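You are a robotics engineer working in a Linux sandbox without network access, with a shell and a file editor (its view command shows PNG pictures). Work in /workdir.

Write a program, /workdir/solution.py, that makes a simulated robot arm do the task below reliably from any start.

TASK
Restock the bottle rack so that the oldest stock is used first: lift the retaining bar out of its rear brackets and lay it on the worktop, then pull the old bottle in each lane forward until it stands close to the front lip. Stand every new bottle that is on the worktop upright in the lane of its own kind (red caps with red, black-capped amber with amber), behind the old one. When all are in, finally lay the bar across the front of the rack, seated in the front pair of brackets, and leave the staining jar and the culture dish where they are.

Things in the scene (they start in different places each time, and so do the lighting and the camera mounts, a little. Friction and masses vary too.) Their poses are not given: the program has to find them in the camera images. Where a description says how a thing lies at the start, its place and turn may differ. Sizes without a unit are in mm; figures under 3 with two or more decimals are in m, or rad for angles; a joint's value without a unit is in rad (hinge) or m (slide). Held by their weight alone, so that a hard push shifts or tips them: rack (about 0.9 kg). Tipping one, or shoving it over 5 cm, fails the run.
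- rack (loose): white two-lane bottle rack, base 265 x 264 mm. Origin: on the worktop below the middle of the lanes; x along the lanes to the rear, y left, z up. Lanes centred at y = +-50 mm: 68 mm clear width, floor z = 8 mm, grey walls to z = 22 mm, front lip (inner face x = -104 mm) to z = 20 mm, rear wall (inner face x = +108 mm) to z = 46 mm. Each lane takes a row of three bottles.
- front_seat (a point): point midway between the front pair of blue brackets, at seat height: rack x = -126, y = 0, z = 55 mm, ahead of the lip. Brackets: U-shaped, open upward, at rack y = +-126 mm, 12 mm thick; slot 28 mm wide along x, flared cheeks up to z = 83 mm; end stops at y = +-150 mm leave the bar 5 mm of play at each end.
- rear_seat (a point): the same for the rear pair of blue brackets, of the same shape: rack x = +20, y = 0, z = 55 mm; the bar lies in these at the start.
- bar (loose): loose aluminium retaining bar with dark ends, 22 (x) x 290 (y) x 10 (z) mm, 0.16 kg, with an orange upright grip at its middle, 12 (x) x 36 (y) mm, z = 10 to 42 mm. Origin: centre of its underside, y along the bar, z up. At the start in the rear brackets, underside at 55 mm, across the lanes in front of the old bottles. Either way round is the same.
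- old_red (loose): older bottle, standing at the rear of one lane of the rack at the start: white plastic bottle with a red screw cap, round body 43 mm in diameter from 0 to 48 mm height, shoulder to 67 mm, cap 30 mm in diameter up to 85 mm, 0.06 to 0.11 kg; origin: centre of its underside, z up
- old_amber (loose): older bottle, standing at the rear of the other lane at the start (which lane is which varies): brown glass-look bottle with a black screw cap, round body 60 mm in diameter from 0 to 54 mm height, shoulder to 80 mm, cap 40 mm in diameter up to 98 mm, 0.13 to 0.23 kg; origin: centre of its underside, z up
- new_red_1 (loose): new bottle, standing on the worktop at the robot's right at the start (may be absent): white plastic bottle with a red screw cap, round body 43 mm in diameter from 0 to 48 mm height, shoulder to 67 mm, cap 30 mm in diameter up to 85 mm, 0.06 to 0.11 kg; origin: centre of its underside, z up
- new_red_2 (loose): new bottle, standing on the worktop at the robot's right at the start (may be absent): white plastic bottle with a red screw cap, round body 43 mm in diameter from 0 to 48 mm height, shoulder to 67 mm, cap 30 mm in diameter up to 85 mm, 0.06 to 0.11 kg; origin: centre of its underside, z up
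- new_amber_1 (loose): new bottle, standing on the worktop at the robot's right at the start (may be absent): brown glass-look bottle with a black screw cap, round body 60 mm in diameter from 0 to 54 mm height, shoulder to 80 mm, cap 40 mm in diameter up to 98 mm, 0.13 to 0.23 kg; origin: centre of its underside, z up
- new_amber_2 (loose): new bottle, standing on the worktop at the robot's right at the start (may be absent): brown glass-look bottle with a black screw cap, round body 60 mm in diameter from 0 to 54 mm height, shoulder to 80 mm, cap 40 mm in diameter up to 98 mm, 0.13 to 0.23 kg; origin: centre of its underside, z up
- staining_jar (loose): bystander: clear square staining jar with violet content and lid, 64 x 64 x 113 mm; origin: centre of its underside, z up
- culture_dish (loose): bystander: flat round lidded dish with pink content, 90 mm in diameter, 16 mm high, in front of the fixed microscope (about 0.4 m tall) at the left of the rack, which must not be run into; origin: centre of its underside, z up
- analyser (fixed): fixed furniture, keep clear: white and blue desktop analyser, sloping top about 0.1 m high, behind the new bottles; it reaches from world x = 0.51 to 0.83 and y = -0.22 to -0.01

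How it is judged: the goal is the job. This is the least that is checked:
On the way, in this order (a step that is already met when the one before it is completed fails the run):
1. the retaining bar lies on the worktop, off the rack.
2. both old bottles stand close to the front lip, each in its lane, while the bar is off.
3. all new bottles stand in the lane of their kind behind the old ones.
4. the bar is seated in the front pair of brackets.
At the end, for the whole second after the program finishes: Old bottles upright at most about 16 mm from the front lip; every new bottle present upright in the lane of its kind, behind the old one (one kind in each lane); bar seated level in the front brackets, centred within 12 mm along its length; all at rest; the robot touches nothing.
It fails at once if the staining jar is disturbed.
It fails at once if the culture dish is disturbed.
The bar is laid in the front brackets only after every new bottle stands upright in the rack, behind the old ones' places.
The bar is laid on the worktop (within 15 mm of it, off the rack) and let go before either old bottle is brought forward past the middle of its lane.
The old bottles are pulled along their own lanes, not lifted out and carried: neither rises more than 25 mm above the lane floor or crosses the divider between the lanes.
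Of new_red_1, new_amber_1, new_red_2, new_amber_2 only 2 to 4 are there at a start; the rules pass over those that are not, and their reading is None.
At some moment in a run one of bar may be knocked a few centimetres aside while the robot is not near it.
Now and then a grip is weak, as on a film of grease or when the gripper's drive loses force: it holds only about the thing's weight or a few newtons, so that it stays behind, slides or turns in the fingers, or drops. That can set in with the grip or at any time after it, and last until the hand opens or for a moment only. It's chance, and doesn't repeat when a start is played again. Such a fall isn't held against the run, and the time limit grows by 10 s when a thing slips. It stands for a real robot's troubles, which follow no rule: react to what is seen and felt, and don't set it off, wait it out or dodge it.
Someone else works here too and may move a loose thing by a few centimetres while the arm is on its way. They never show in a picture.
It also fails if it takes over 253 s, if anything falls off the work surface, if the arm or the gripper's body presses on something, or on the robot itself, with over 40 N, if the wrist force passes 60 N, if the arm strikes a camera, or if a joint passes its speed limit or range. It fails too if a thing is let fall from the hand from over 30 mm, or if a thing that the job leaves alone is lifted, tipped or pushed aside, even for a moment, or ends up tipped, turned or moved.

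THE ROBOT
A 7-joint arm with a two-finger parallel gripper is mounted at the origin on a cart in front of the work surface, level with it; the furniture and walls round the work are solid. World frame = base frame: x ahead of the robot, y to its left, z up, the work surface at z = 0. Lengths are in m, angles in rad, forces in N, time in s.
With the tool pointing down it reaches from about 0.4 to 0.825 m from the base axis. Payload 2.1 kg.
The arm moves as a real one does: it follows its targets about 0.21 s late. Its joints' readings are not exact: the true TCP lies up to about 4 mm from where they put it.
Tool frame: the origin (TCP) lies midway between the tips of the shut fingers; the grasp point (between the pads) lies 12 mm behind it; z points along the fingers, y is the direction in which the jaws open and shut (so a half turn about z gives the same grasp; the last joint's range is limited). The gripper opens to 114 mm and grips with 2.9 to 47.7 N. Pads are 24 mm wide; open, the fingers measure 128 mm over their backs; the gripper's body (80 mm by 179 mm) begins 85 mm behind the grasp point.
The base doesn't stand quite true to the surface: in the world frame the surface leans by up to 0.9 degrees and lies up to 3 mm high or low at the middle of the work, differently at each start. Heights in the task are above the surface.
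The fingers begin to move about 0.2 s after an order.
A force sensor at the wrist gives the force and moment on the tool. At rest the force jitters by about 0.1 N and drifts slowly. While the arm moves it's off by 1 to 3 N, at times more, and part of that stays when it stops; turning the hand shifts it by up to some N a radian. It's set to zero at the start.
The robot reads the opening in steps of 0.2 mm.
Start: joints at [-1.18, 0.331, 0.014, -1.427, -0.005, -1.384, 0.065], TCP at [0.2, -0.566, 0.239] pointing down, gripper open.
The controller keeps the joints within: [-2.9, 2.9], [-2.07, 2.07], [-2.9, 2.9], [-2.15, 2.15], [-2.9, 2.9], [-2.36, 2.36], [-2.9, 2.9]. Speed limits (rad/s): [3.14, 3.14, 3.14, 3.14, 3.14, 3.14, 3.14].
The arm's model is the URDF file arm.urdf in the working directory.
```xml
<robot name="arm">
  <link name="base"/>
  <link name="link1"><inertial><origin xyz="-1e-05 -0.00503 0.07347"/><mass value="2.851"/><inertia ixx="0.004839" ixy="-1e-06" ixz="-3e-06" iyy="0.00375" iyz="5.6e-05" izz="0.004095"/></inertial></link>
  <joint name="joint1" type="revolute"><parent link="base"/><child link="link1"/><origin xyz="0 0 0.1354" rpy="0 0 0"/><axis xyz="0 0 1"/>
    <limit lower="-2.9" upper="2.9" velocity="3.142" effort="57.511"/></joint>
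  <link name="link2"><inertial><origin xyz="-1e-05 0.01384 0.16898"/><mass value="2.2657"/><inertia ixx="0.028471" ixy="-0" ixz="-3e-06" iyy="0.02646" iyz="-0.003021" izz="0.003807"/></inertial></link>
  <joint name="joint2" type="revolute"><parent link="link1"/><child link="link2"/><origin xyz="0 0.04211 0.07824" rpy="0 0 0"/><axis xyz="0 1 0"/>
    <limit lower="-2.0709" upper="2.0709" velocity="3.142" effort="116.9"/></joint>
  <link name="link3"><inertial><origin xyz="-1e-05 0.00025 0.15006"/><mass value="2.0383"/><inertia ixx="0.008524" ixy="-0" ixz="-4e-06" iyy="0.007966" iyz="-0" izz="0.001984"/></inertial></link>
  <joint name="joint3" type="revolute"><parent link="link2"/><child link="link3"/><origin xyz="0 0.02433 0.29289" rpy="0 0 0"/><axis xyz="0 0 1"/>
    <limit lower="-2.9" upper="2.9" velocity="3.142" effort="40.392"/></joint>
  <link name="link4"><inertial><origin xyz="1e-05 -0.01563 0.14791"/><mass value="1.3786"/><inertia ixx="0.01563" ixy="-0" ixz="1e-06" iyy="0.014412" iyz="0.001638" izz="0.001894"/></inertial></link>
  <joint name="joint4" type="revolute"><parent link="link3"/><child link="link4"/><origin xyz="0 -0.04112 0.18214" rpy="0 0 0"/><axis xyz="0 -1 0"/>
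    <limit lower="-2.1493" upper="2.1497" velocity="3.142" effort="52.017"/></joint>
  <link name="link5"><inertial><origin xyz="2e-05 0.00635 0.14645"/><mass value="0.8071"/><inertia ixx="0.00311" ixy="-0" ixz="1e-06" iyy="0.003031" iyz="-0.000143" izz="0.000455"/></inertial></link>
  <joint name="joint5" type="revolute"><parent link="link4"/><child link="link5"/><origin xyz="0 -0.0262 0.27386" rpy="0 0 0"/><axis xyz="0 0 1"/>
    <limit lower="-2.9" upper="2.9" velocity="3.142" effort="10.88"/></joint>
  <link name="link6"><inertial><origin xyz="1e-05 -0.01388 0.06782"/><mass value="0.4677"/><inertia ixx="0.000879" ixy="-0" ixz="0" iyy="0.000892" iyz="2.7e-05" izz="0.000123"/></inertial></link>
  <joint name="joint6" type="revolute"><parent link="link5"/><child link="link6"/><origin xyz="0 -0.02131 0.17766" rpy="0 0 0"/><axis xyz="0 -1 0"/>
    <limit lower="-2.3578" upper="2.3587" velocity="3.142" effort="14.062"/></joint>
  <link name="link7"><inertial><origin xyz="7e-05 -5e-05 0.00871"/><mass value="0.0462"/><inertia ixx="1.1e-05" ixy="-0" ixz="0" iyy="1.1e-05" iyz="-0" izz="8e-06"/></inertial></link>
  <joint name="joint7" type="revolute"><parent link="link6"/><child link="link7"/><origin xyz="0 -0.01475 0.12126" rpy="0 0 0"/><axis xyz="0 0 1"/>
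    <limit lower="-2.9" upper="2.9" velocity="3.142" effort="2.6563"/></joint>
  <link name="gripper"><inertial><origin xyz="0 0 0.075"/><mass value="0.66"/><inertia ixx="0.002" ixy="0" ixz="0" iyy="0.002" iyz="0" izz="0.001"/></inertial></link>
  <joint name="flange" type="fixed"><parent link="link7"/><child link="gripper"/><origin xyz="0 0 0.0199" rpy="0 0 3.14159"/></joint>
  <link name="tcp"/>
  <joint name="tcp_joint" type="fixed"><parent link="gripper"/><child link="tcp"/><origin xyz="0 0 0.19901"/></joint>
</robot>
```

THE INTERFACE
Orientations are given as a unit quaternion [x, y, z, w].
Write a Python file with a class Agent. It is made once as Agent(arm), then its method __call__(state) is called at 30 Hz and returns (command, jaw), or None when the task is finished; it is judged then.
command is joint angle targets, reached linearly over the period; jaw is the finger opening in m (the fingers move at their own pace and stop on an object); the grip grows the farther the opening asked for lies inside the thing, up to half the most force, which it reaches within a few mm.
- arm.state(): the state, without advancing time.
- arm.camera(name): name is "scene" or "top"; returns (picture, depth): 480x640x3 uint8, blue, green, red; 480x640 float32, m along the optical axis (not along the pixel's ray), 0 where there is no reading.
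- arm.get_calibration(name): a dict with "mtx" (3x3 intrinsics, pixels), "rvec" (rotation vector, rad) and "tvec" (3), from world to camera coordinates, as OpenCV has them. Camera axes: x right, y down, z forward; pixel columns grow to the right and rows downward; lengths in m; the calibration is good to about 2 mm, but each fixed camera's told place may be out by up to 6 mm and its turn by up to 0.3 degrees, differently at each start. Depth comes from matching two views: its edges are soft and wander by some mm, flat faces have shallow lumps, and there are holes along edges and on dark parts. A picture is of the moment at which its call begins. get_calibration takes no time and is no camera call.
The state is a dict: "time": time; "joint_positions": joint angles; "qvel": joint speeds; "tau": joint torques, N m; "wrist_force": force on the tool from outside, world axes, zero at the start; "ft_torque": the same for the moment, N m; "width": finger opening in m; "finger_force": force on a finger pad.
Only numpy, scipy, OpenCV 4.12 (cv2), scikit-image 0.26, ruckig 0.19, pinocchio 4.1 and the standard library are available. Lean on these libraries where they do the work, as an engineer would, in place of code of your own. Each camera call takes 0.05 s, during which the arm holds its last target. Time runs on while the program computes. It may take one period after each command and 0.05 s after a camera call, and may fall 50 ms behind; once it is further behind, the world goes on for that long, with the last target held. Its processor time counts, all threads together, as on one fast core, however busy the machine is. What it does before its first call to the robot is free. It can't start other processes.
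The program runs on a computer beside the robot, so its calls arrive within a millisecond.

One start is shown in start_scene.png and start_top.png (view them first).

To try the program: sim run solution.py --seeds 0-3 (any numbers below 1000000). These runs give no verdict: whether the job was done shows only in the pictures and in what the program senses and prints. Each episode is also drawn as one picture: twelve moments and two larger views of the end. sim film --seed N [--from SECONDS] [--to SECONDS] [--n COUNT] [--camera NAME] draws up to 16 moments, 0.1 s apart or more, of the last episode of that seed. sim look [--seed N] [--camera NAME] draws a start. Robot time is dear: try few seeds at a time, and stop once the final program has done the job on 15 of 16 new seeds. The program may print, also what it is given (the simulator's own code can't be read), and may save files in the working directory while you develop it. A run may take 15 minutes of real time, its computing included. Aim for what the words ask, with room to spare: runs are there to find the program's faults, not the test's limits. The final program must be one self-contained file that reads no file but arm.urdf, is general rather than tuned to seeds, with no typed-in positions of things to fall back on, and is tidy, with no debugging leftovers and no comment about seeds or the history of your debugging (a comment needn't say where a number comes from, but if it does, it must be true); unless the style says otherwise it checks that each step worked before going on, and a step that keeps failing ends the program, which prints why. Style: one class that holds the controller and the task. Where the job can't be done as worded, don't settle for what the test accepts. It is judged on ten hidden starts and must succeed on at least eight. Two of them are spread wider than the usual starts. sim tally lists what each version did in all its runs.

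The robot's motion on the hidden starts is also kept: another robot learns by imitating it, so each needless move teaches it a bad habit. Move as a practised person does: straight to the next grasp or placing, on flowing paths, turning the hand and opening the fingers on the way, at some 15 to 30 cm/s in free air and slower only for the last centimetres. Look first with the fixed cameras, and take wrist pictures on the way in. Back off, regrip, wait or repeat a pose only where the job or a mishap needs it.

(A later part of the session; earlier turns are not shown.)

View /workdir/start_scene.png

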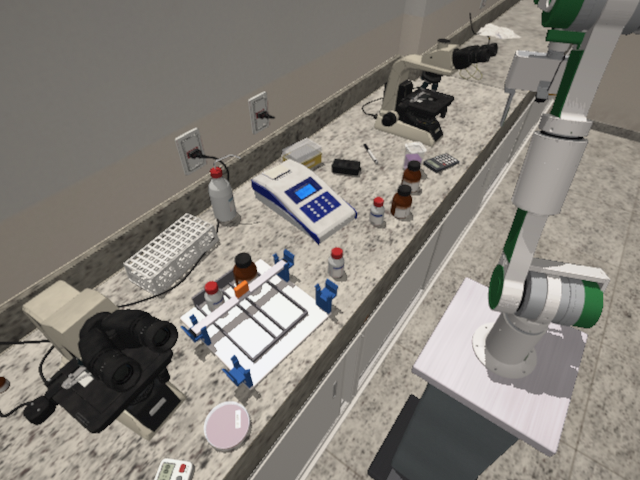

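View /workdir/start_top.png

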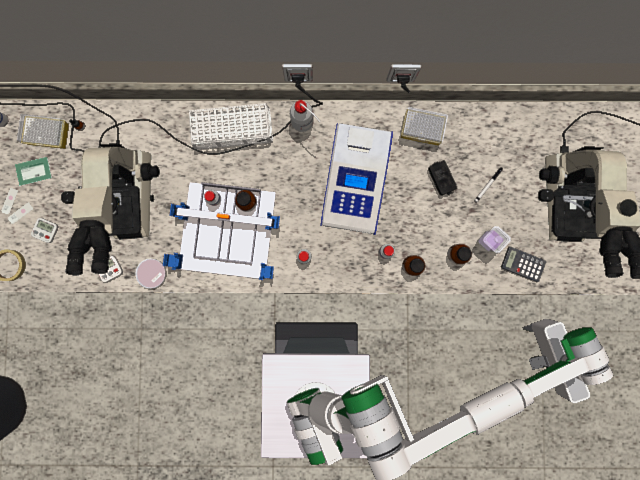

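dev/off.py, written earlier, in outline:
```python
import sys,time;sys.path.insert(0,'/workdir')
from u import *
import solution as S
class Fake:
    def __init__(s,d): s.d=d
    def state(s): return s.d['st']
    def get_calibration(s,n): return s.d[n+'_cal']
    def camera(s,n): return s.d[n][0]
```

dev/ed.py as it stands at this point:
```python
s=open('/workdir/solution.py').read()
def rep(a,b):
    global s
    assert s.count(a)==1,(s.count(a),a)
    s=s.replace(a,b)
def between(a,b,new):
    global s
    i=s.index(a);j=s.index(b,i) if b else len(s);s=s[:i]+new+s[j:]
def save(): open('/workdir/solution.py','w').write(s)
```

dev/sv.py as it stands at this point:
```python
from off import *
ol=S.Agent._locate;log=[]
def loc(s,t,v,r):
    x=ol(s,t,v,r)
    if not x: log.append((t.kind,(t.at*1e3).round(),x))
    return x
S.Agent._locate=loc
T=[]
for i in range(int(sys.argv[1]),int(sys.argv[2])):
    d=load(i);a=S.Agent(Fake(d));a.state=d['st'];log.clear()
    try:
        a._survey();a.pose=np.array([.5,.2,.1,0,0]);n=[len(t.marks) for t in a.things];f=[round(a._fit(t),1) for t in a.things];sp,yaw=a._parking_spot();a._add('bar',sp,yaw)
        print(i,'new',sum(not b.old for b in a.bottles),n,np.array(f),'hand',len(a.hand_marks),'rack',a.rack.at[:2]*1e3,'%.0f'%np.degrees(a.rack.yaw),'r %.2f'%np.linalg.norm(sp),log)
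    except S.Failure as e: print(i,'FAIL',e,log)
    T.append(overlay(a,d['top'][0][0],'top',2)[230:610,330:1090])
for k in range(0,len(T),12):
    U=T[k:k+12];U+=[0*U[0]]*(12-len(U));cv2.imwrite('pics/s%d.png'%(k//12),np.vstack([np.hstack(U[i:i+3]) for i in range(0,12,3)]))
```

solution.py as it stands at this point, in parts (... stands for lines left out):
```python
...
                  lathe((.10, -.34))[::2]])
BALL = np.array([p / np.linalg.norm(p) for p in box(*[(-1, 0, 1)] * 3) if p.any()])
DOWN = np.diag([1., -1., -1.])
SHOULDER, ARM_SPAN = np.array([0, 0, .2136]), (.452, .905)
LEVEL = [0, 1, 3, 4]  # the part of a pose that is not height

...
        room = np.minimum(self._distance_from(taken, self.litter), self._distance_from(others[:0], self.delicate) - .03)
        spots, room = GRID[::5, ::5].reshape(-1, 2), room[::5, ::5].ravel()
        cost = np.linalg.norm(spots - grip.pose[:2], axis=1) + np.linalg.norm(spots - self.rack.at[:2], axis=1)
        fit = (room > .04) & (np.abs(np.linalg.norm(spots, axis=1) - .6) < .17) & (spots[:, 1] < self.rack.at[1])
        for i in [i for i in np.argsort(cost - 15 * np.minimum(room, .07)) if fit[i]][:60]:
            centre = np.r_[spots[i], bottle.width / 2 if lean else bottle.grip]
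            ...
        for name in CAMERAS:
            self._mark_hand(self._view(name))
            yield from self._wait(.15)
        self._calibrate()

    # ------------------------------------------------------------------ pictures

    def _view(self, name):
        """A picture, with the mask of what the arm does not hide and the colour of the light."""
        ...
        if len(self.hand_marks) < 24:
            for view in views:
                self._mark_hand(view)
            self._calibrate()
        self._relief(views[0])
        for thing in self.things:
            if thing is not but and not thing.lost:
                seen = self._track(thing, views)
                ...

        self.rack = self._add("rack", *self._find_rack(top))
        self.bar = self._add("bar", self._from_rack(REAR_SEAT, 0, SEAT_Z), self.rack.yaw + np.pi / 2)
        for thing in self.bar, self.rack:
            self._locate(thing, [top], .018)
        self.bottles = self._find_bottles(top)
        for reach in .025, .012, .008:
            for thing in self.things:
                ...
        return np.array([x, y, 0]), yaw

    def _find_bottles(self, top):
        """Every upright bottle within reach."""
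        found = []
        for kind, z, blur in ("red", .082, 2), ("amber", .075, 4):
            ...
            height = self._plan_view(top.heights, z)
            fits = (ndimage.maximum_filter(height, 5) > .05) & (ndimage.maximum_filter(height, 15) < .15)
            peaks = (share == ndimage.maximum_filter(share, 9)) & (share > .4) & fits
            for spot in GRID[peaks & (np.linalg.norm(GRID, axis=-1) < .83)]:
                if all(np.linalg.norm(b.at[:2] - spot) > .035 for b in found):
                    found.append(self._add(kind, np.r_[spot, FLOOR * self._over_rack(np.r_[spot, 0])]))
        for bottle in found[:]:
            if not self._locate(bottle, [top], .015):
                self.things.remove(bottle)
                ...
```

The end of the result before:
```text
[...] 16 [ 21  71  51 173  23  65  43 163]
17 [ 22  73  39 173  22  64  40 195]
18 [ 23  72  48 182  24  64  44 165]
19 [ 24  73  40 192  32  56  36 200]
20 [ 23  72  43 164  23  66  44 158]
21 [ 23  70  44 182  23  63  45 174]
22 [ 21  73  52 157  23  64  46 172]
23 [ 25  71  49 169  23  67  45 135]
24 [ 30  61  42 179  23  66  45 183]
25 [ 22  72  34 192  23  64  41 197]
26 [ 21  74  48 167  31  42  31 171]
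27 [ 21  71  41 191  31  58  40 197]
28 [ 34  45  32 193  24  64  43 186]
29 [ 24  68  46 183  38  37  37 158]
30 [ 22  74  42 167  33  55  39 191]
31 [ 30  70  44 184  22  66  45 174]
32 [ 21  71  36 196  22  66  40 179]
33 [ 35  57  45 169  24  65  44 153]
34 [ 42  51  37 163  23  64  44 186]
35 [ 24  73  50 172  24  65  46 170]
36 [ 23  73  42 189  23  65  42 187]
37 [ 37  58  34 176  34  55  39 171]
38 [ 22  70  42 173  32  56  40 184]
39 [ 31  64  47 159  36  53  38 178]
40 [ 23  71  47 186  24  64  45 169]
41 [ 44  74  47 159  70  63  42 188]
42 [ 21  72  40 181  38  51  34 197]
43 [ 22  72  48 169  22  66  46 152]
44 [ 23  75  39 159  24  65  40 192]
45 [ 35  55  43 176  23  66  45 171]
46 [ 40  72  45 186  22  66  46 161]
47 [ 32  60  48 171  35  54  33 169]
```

```bash
cd /workdir; cat > dev/t4.py <<'E'
from off import *
T=[]
for i in map(int,sys.argv[1:]):
    d=load(i);a=S.Agent(Fake(d));a.state=d['st'];a._survey();print(i,[m.camera for m in a.rack.marks],a.errors[:15]*1e3)
    T.append(np.hstack([overlay(a,d['top'][0][0],'top')[430:930,450:1500],overlay(a,d['scene'][0][0],'scene')[450:950,550:1400]]))
cv2.imwrite('pics/g.png',np.vstack(T))
E
python3 dev/t4.py 41 37 28 29
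```

View /workdir/pics/g.png

```text
41 ['top', 'top', 'top', 'top', 'scene', 'scene', 'scene', 'scene'] [ -0.4  -0.5  -0.3  -0.2   0.6  -3.7   1.2   0.    0.3  -0.6  -2.   -1.    5.6 -11.    2.9]
37 ['top', 'top', 'scene', 'scene'] [-0.6 -0.3  0.  -0.3  1.1 -2.6  0.4 -0.4  0.1 -0.9 -1.6 -0.3  3.5  0.8  2. ]
28 ['top', 'top', 'top', 'top', 'scene', 'scene', 'scene', 'scene'] [ 0.  -0.8  1.6 -0.8 -0.2 -4.   0.9 -0.7 -1.3  0.4 -0.5  0.6  3.1 -2.1  2. ]
29 ['top', 'top', 'top', 'top', 'scene', 'scene', 'scene', 'scene'] [ 0.6 -1.4  1.3 -1.8 -1.  -3.3 -0.  -0.2 -1.   1.7  1.4  2.6 12.9  8.   0.3]
```

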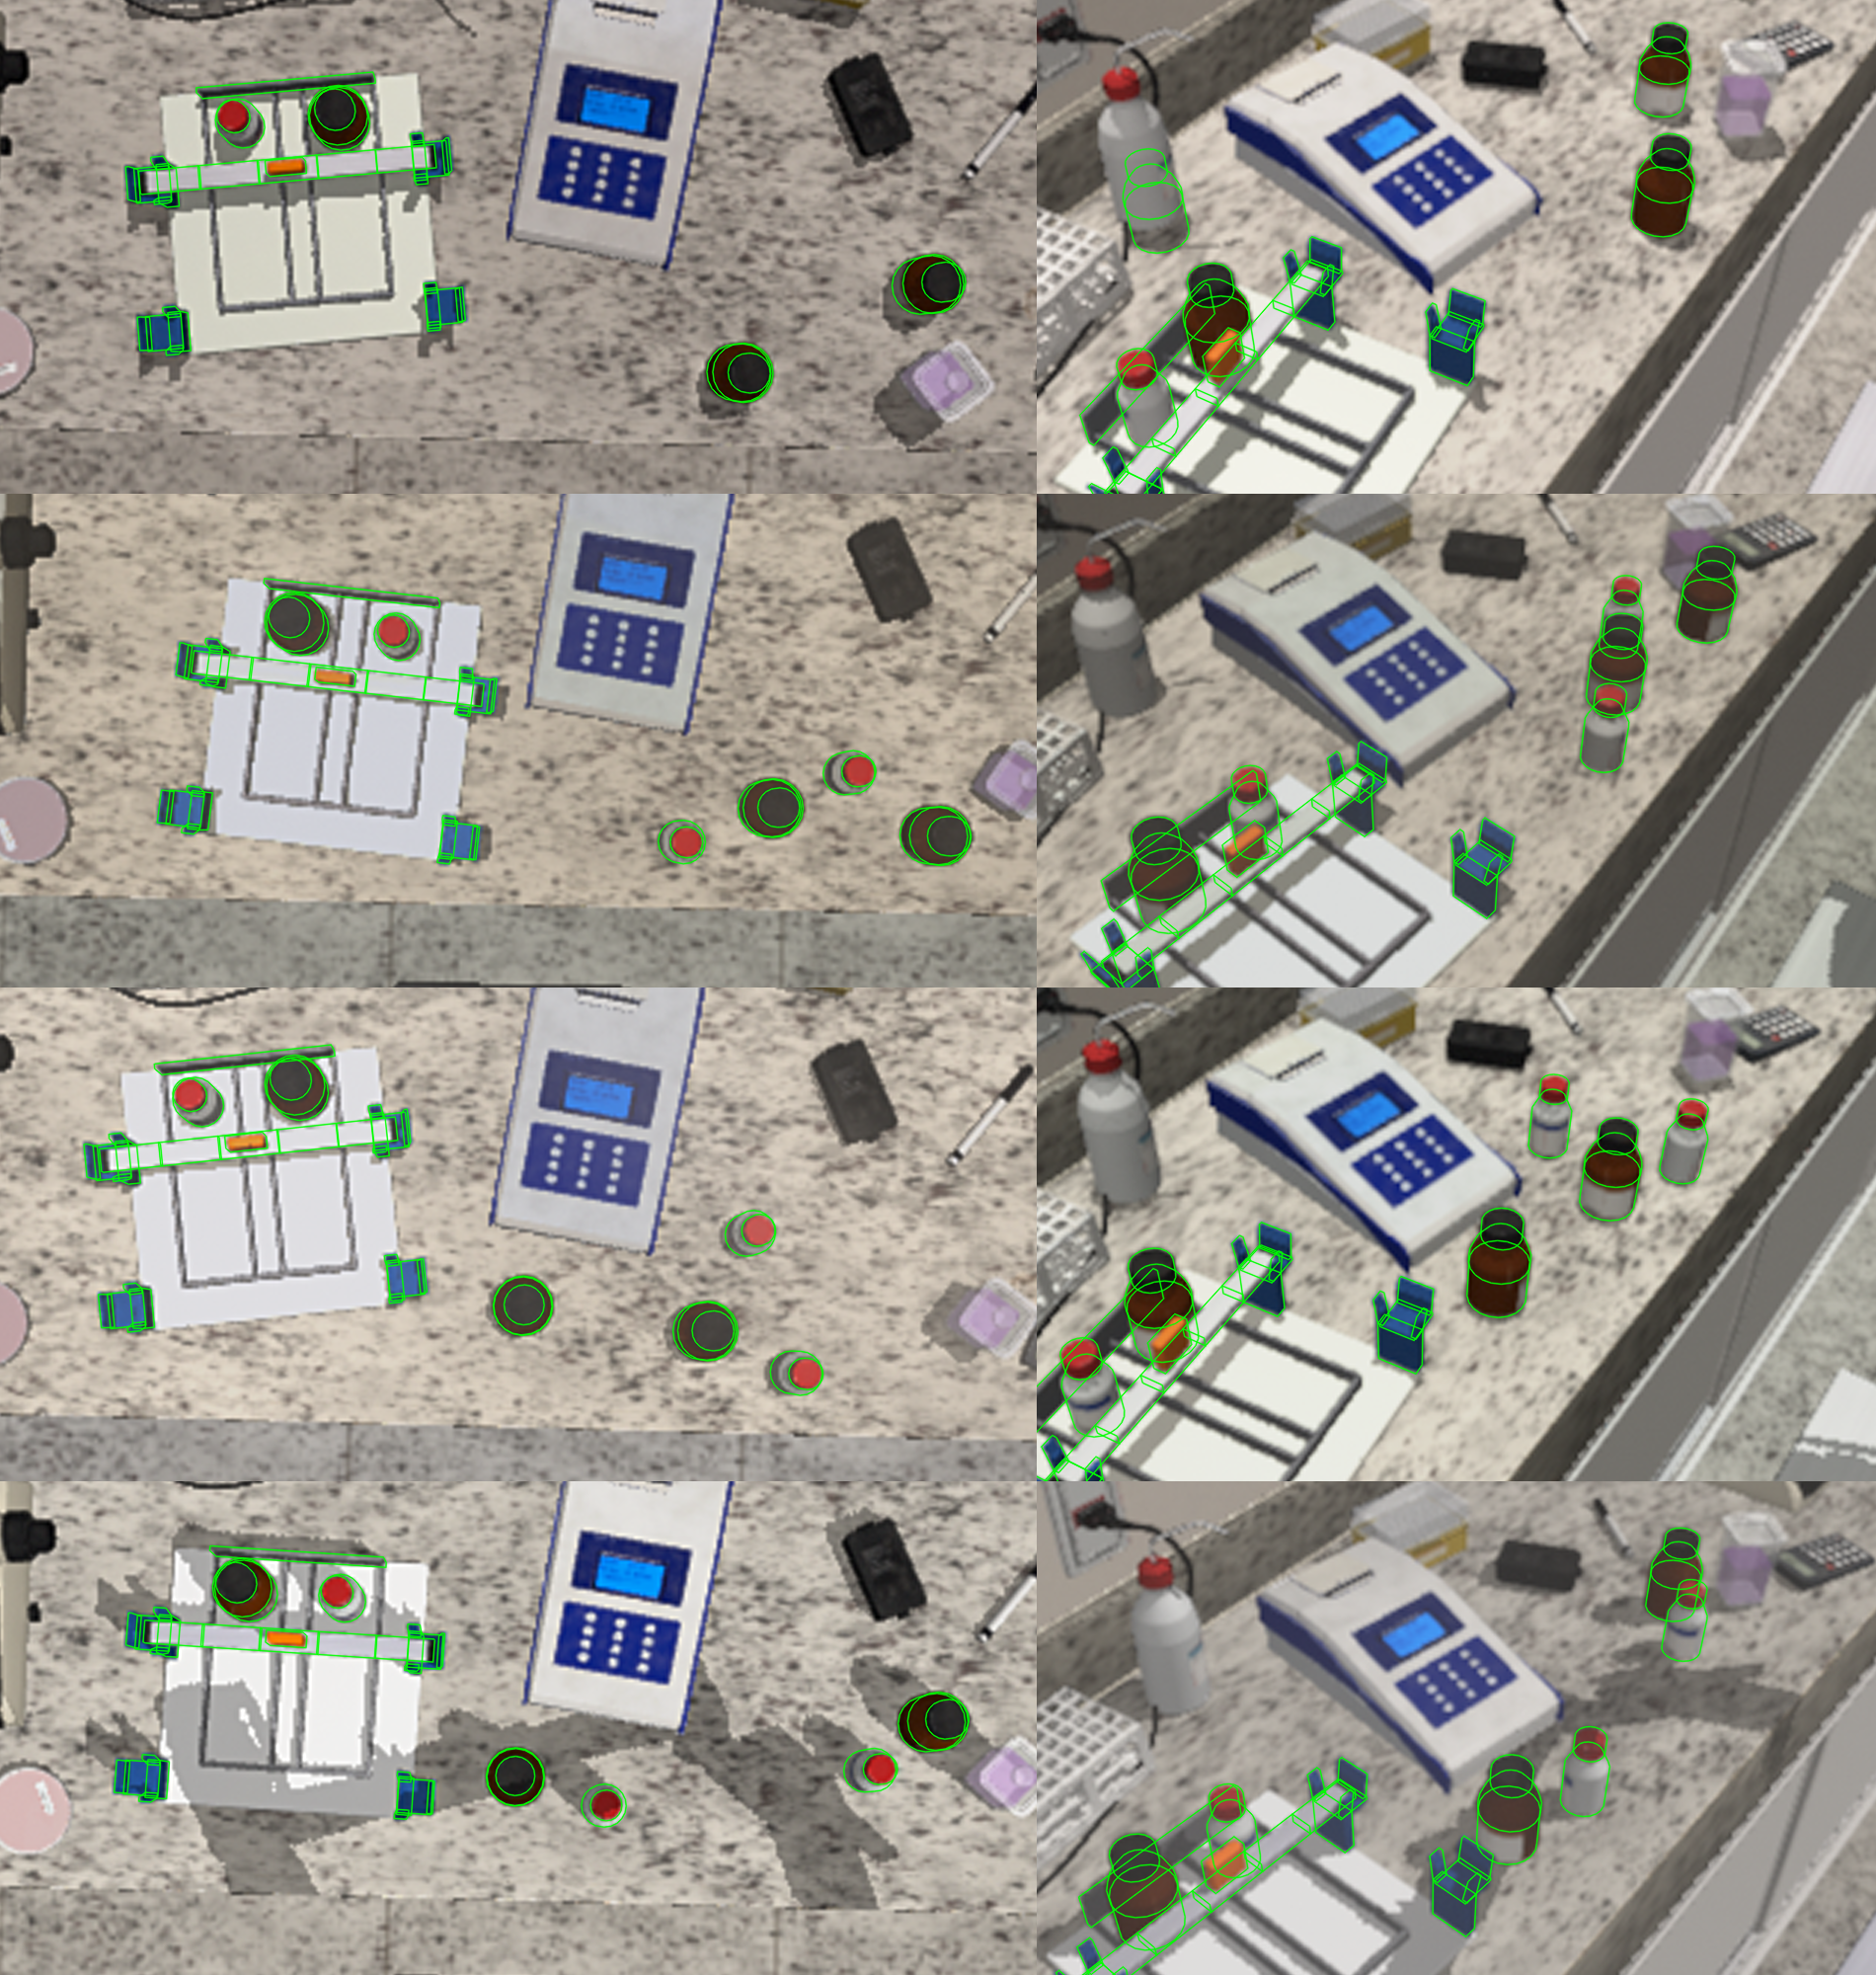

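```bash
cd /workdir/dev; python3 - <<'E'
from ed import *
rep('''        for thing in self.bar, self.rack:
            self._locate(thing, [top], .018)
''','''        self._locate(self.bar, [top], .018)
        self.bar.yaw = self.rack.yaw + np.pi / 2
        self._locate(self.rack, [top], .018)
''')
rep('''            self._calibrate()
        self._mark_hand(top)
        self.bar.yaw = self.rack.yaw + np.pi / 2
''','''            self._calibrate()
            self.bar.yaw = self.rack.yaw + np.pi / 2
        self._mark_hand(top)
''')
rep('''            for spot in GRID[peaks & (np.linalg.norm(GRID, axis=-1) < .83)]:
                if all(np.linalg.norm(b.at[:2] - spot) > .035 for b in found):
                    found.append(self._add(kind, np.r_[spot, FLOOR * self._over_rack(np.r_[spot, 0])]))
''','''            for spot in np.insert(GRID[peaks], 2, 0, axis=1):
                racked, at_hand = self._over_lanes(spot), np.linalg.norm(spot) < EASY_REACH and self._on_rack(spot)[1] < 0
                if (racked or at_hand) and all(np.linalg.norm(b.at - spot) > .035 for b in found):
                    found.append(self._add(kind, spot + (0, 0, FLOOR * racked)))
''')
rep('''"""Every upright bottle within reach."""''','''"""Every upright bottle in the rack or to the right of it."""''')
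rep("SHOULDER, ARM_SPAN = np.array([0, 0, .2136]), (.452, .905)","SHOULDER, ARM_SPAN, EASY_REACH = np.array([0, 0, .2136]), (.452, .905), .77")
rep("(np.abs(np.linalg.norm(spots, axis=1) - .6) < .17)","(np.abs(np.linalg.norm(spots, axis=1) - .6) < .17)")
save()
E
cd ..; python3 dev/sv.py 0 48 | cut -c1-200 | awk '!/\[8,.*\[\]$/ || NR==42'
```

View /workdir/pics/s1.png

View /workdir/pics/s2.png

View /workdir/pics/s3.png

```text
5 new 2 [8, 2, 2, 2, 2, 2] [1.3 0.6 0.4 0.8 0.5 0.3] hand 1 rack [587.8 205.7] -4 r 0.71 [('bar', array([612., 207.,  55.]), False)]
15 new 4 [7, 2, 2, 2, 2, 2, 2, 2] [2.5 0.7 0.8 0.6 0.5 0.4 0.4 0.3] hand 1 rack [556.  261.7] -8 r 0.62 []
41 new 2 [8, 1, 2, 2, 2, 2] [1.7 0.  0.3 0.3 0.1 0.4] hand 1 rack [568.8 196.2] 7 r 0.50 []
42 new 4 [6, 2, 2, 2, 2, 2, 2, 2] [1.5 0.1 0.3 0.1 0.1 0.5 0.8 0.6] hand 1 rack [513.8 217.1] -2 r 0.75 []
```

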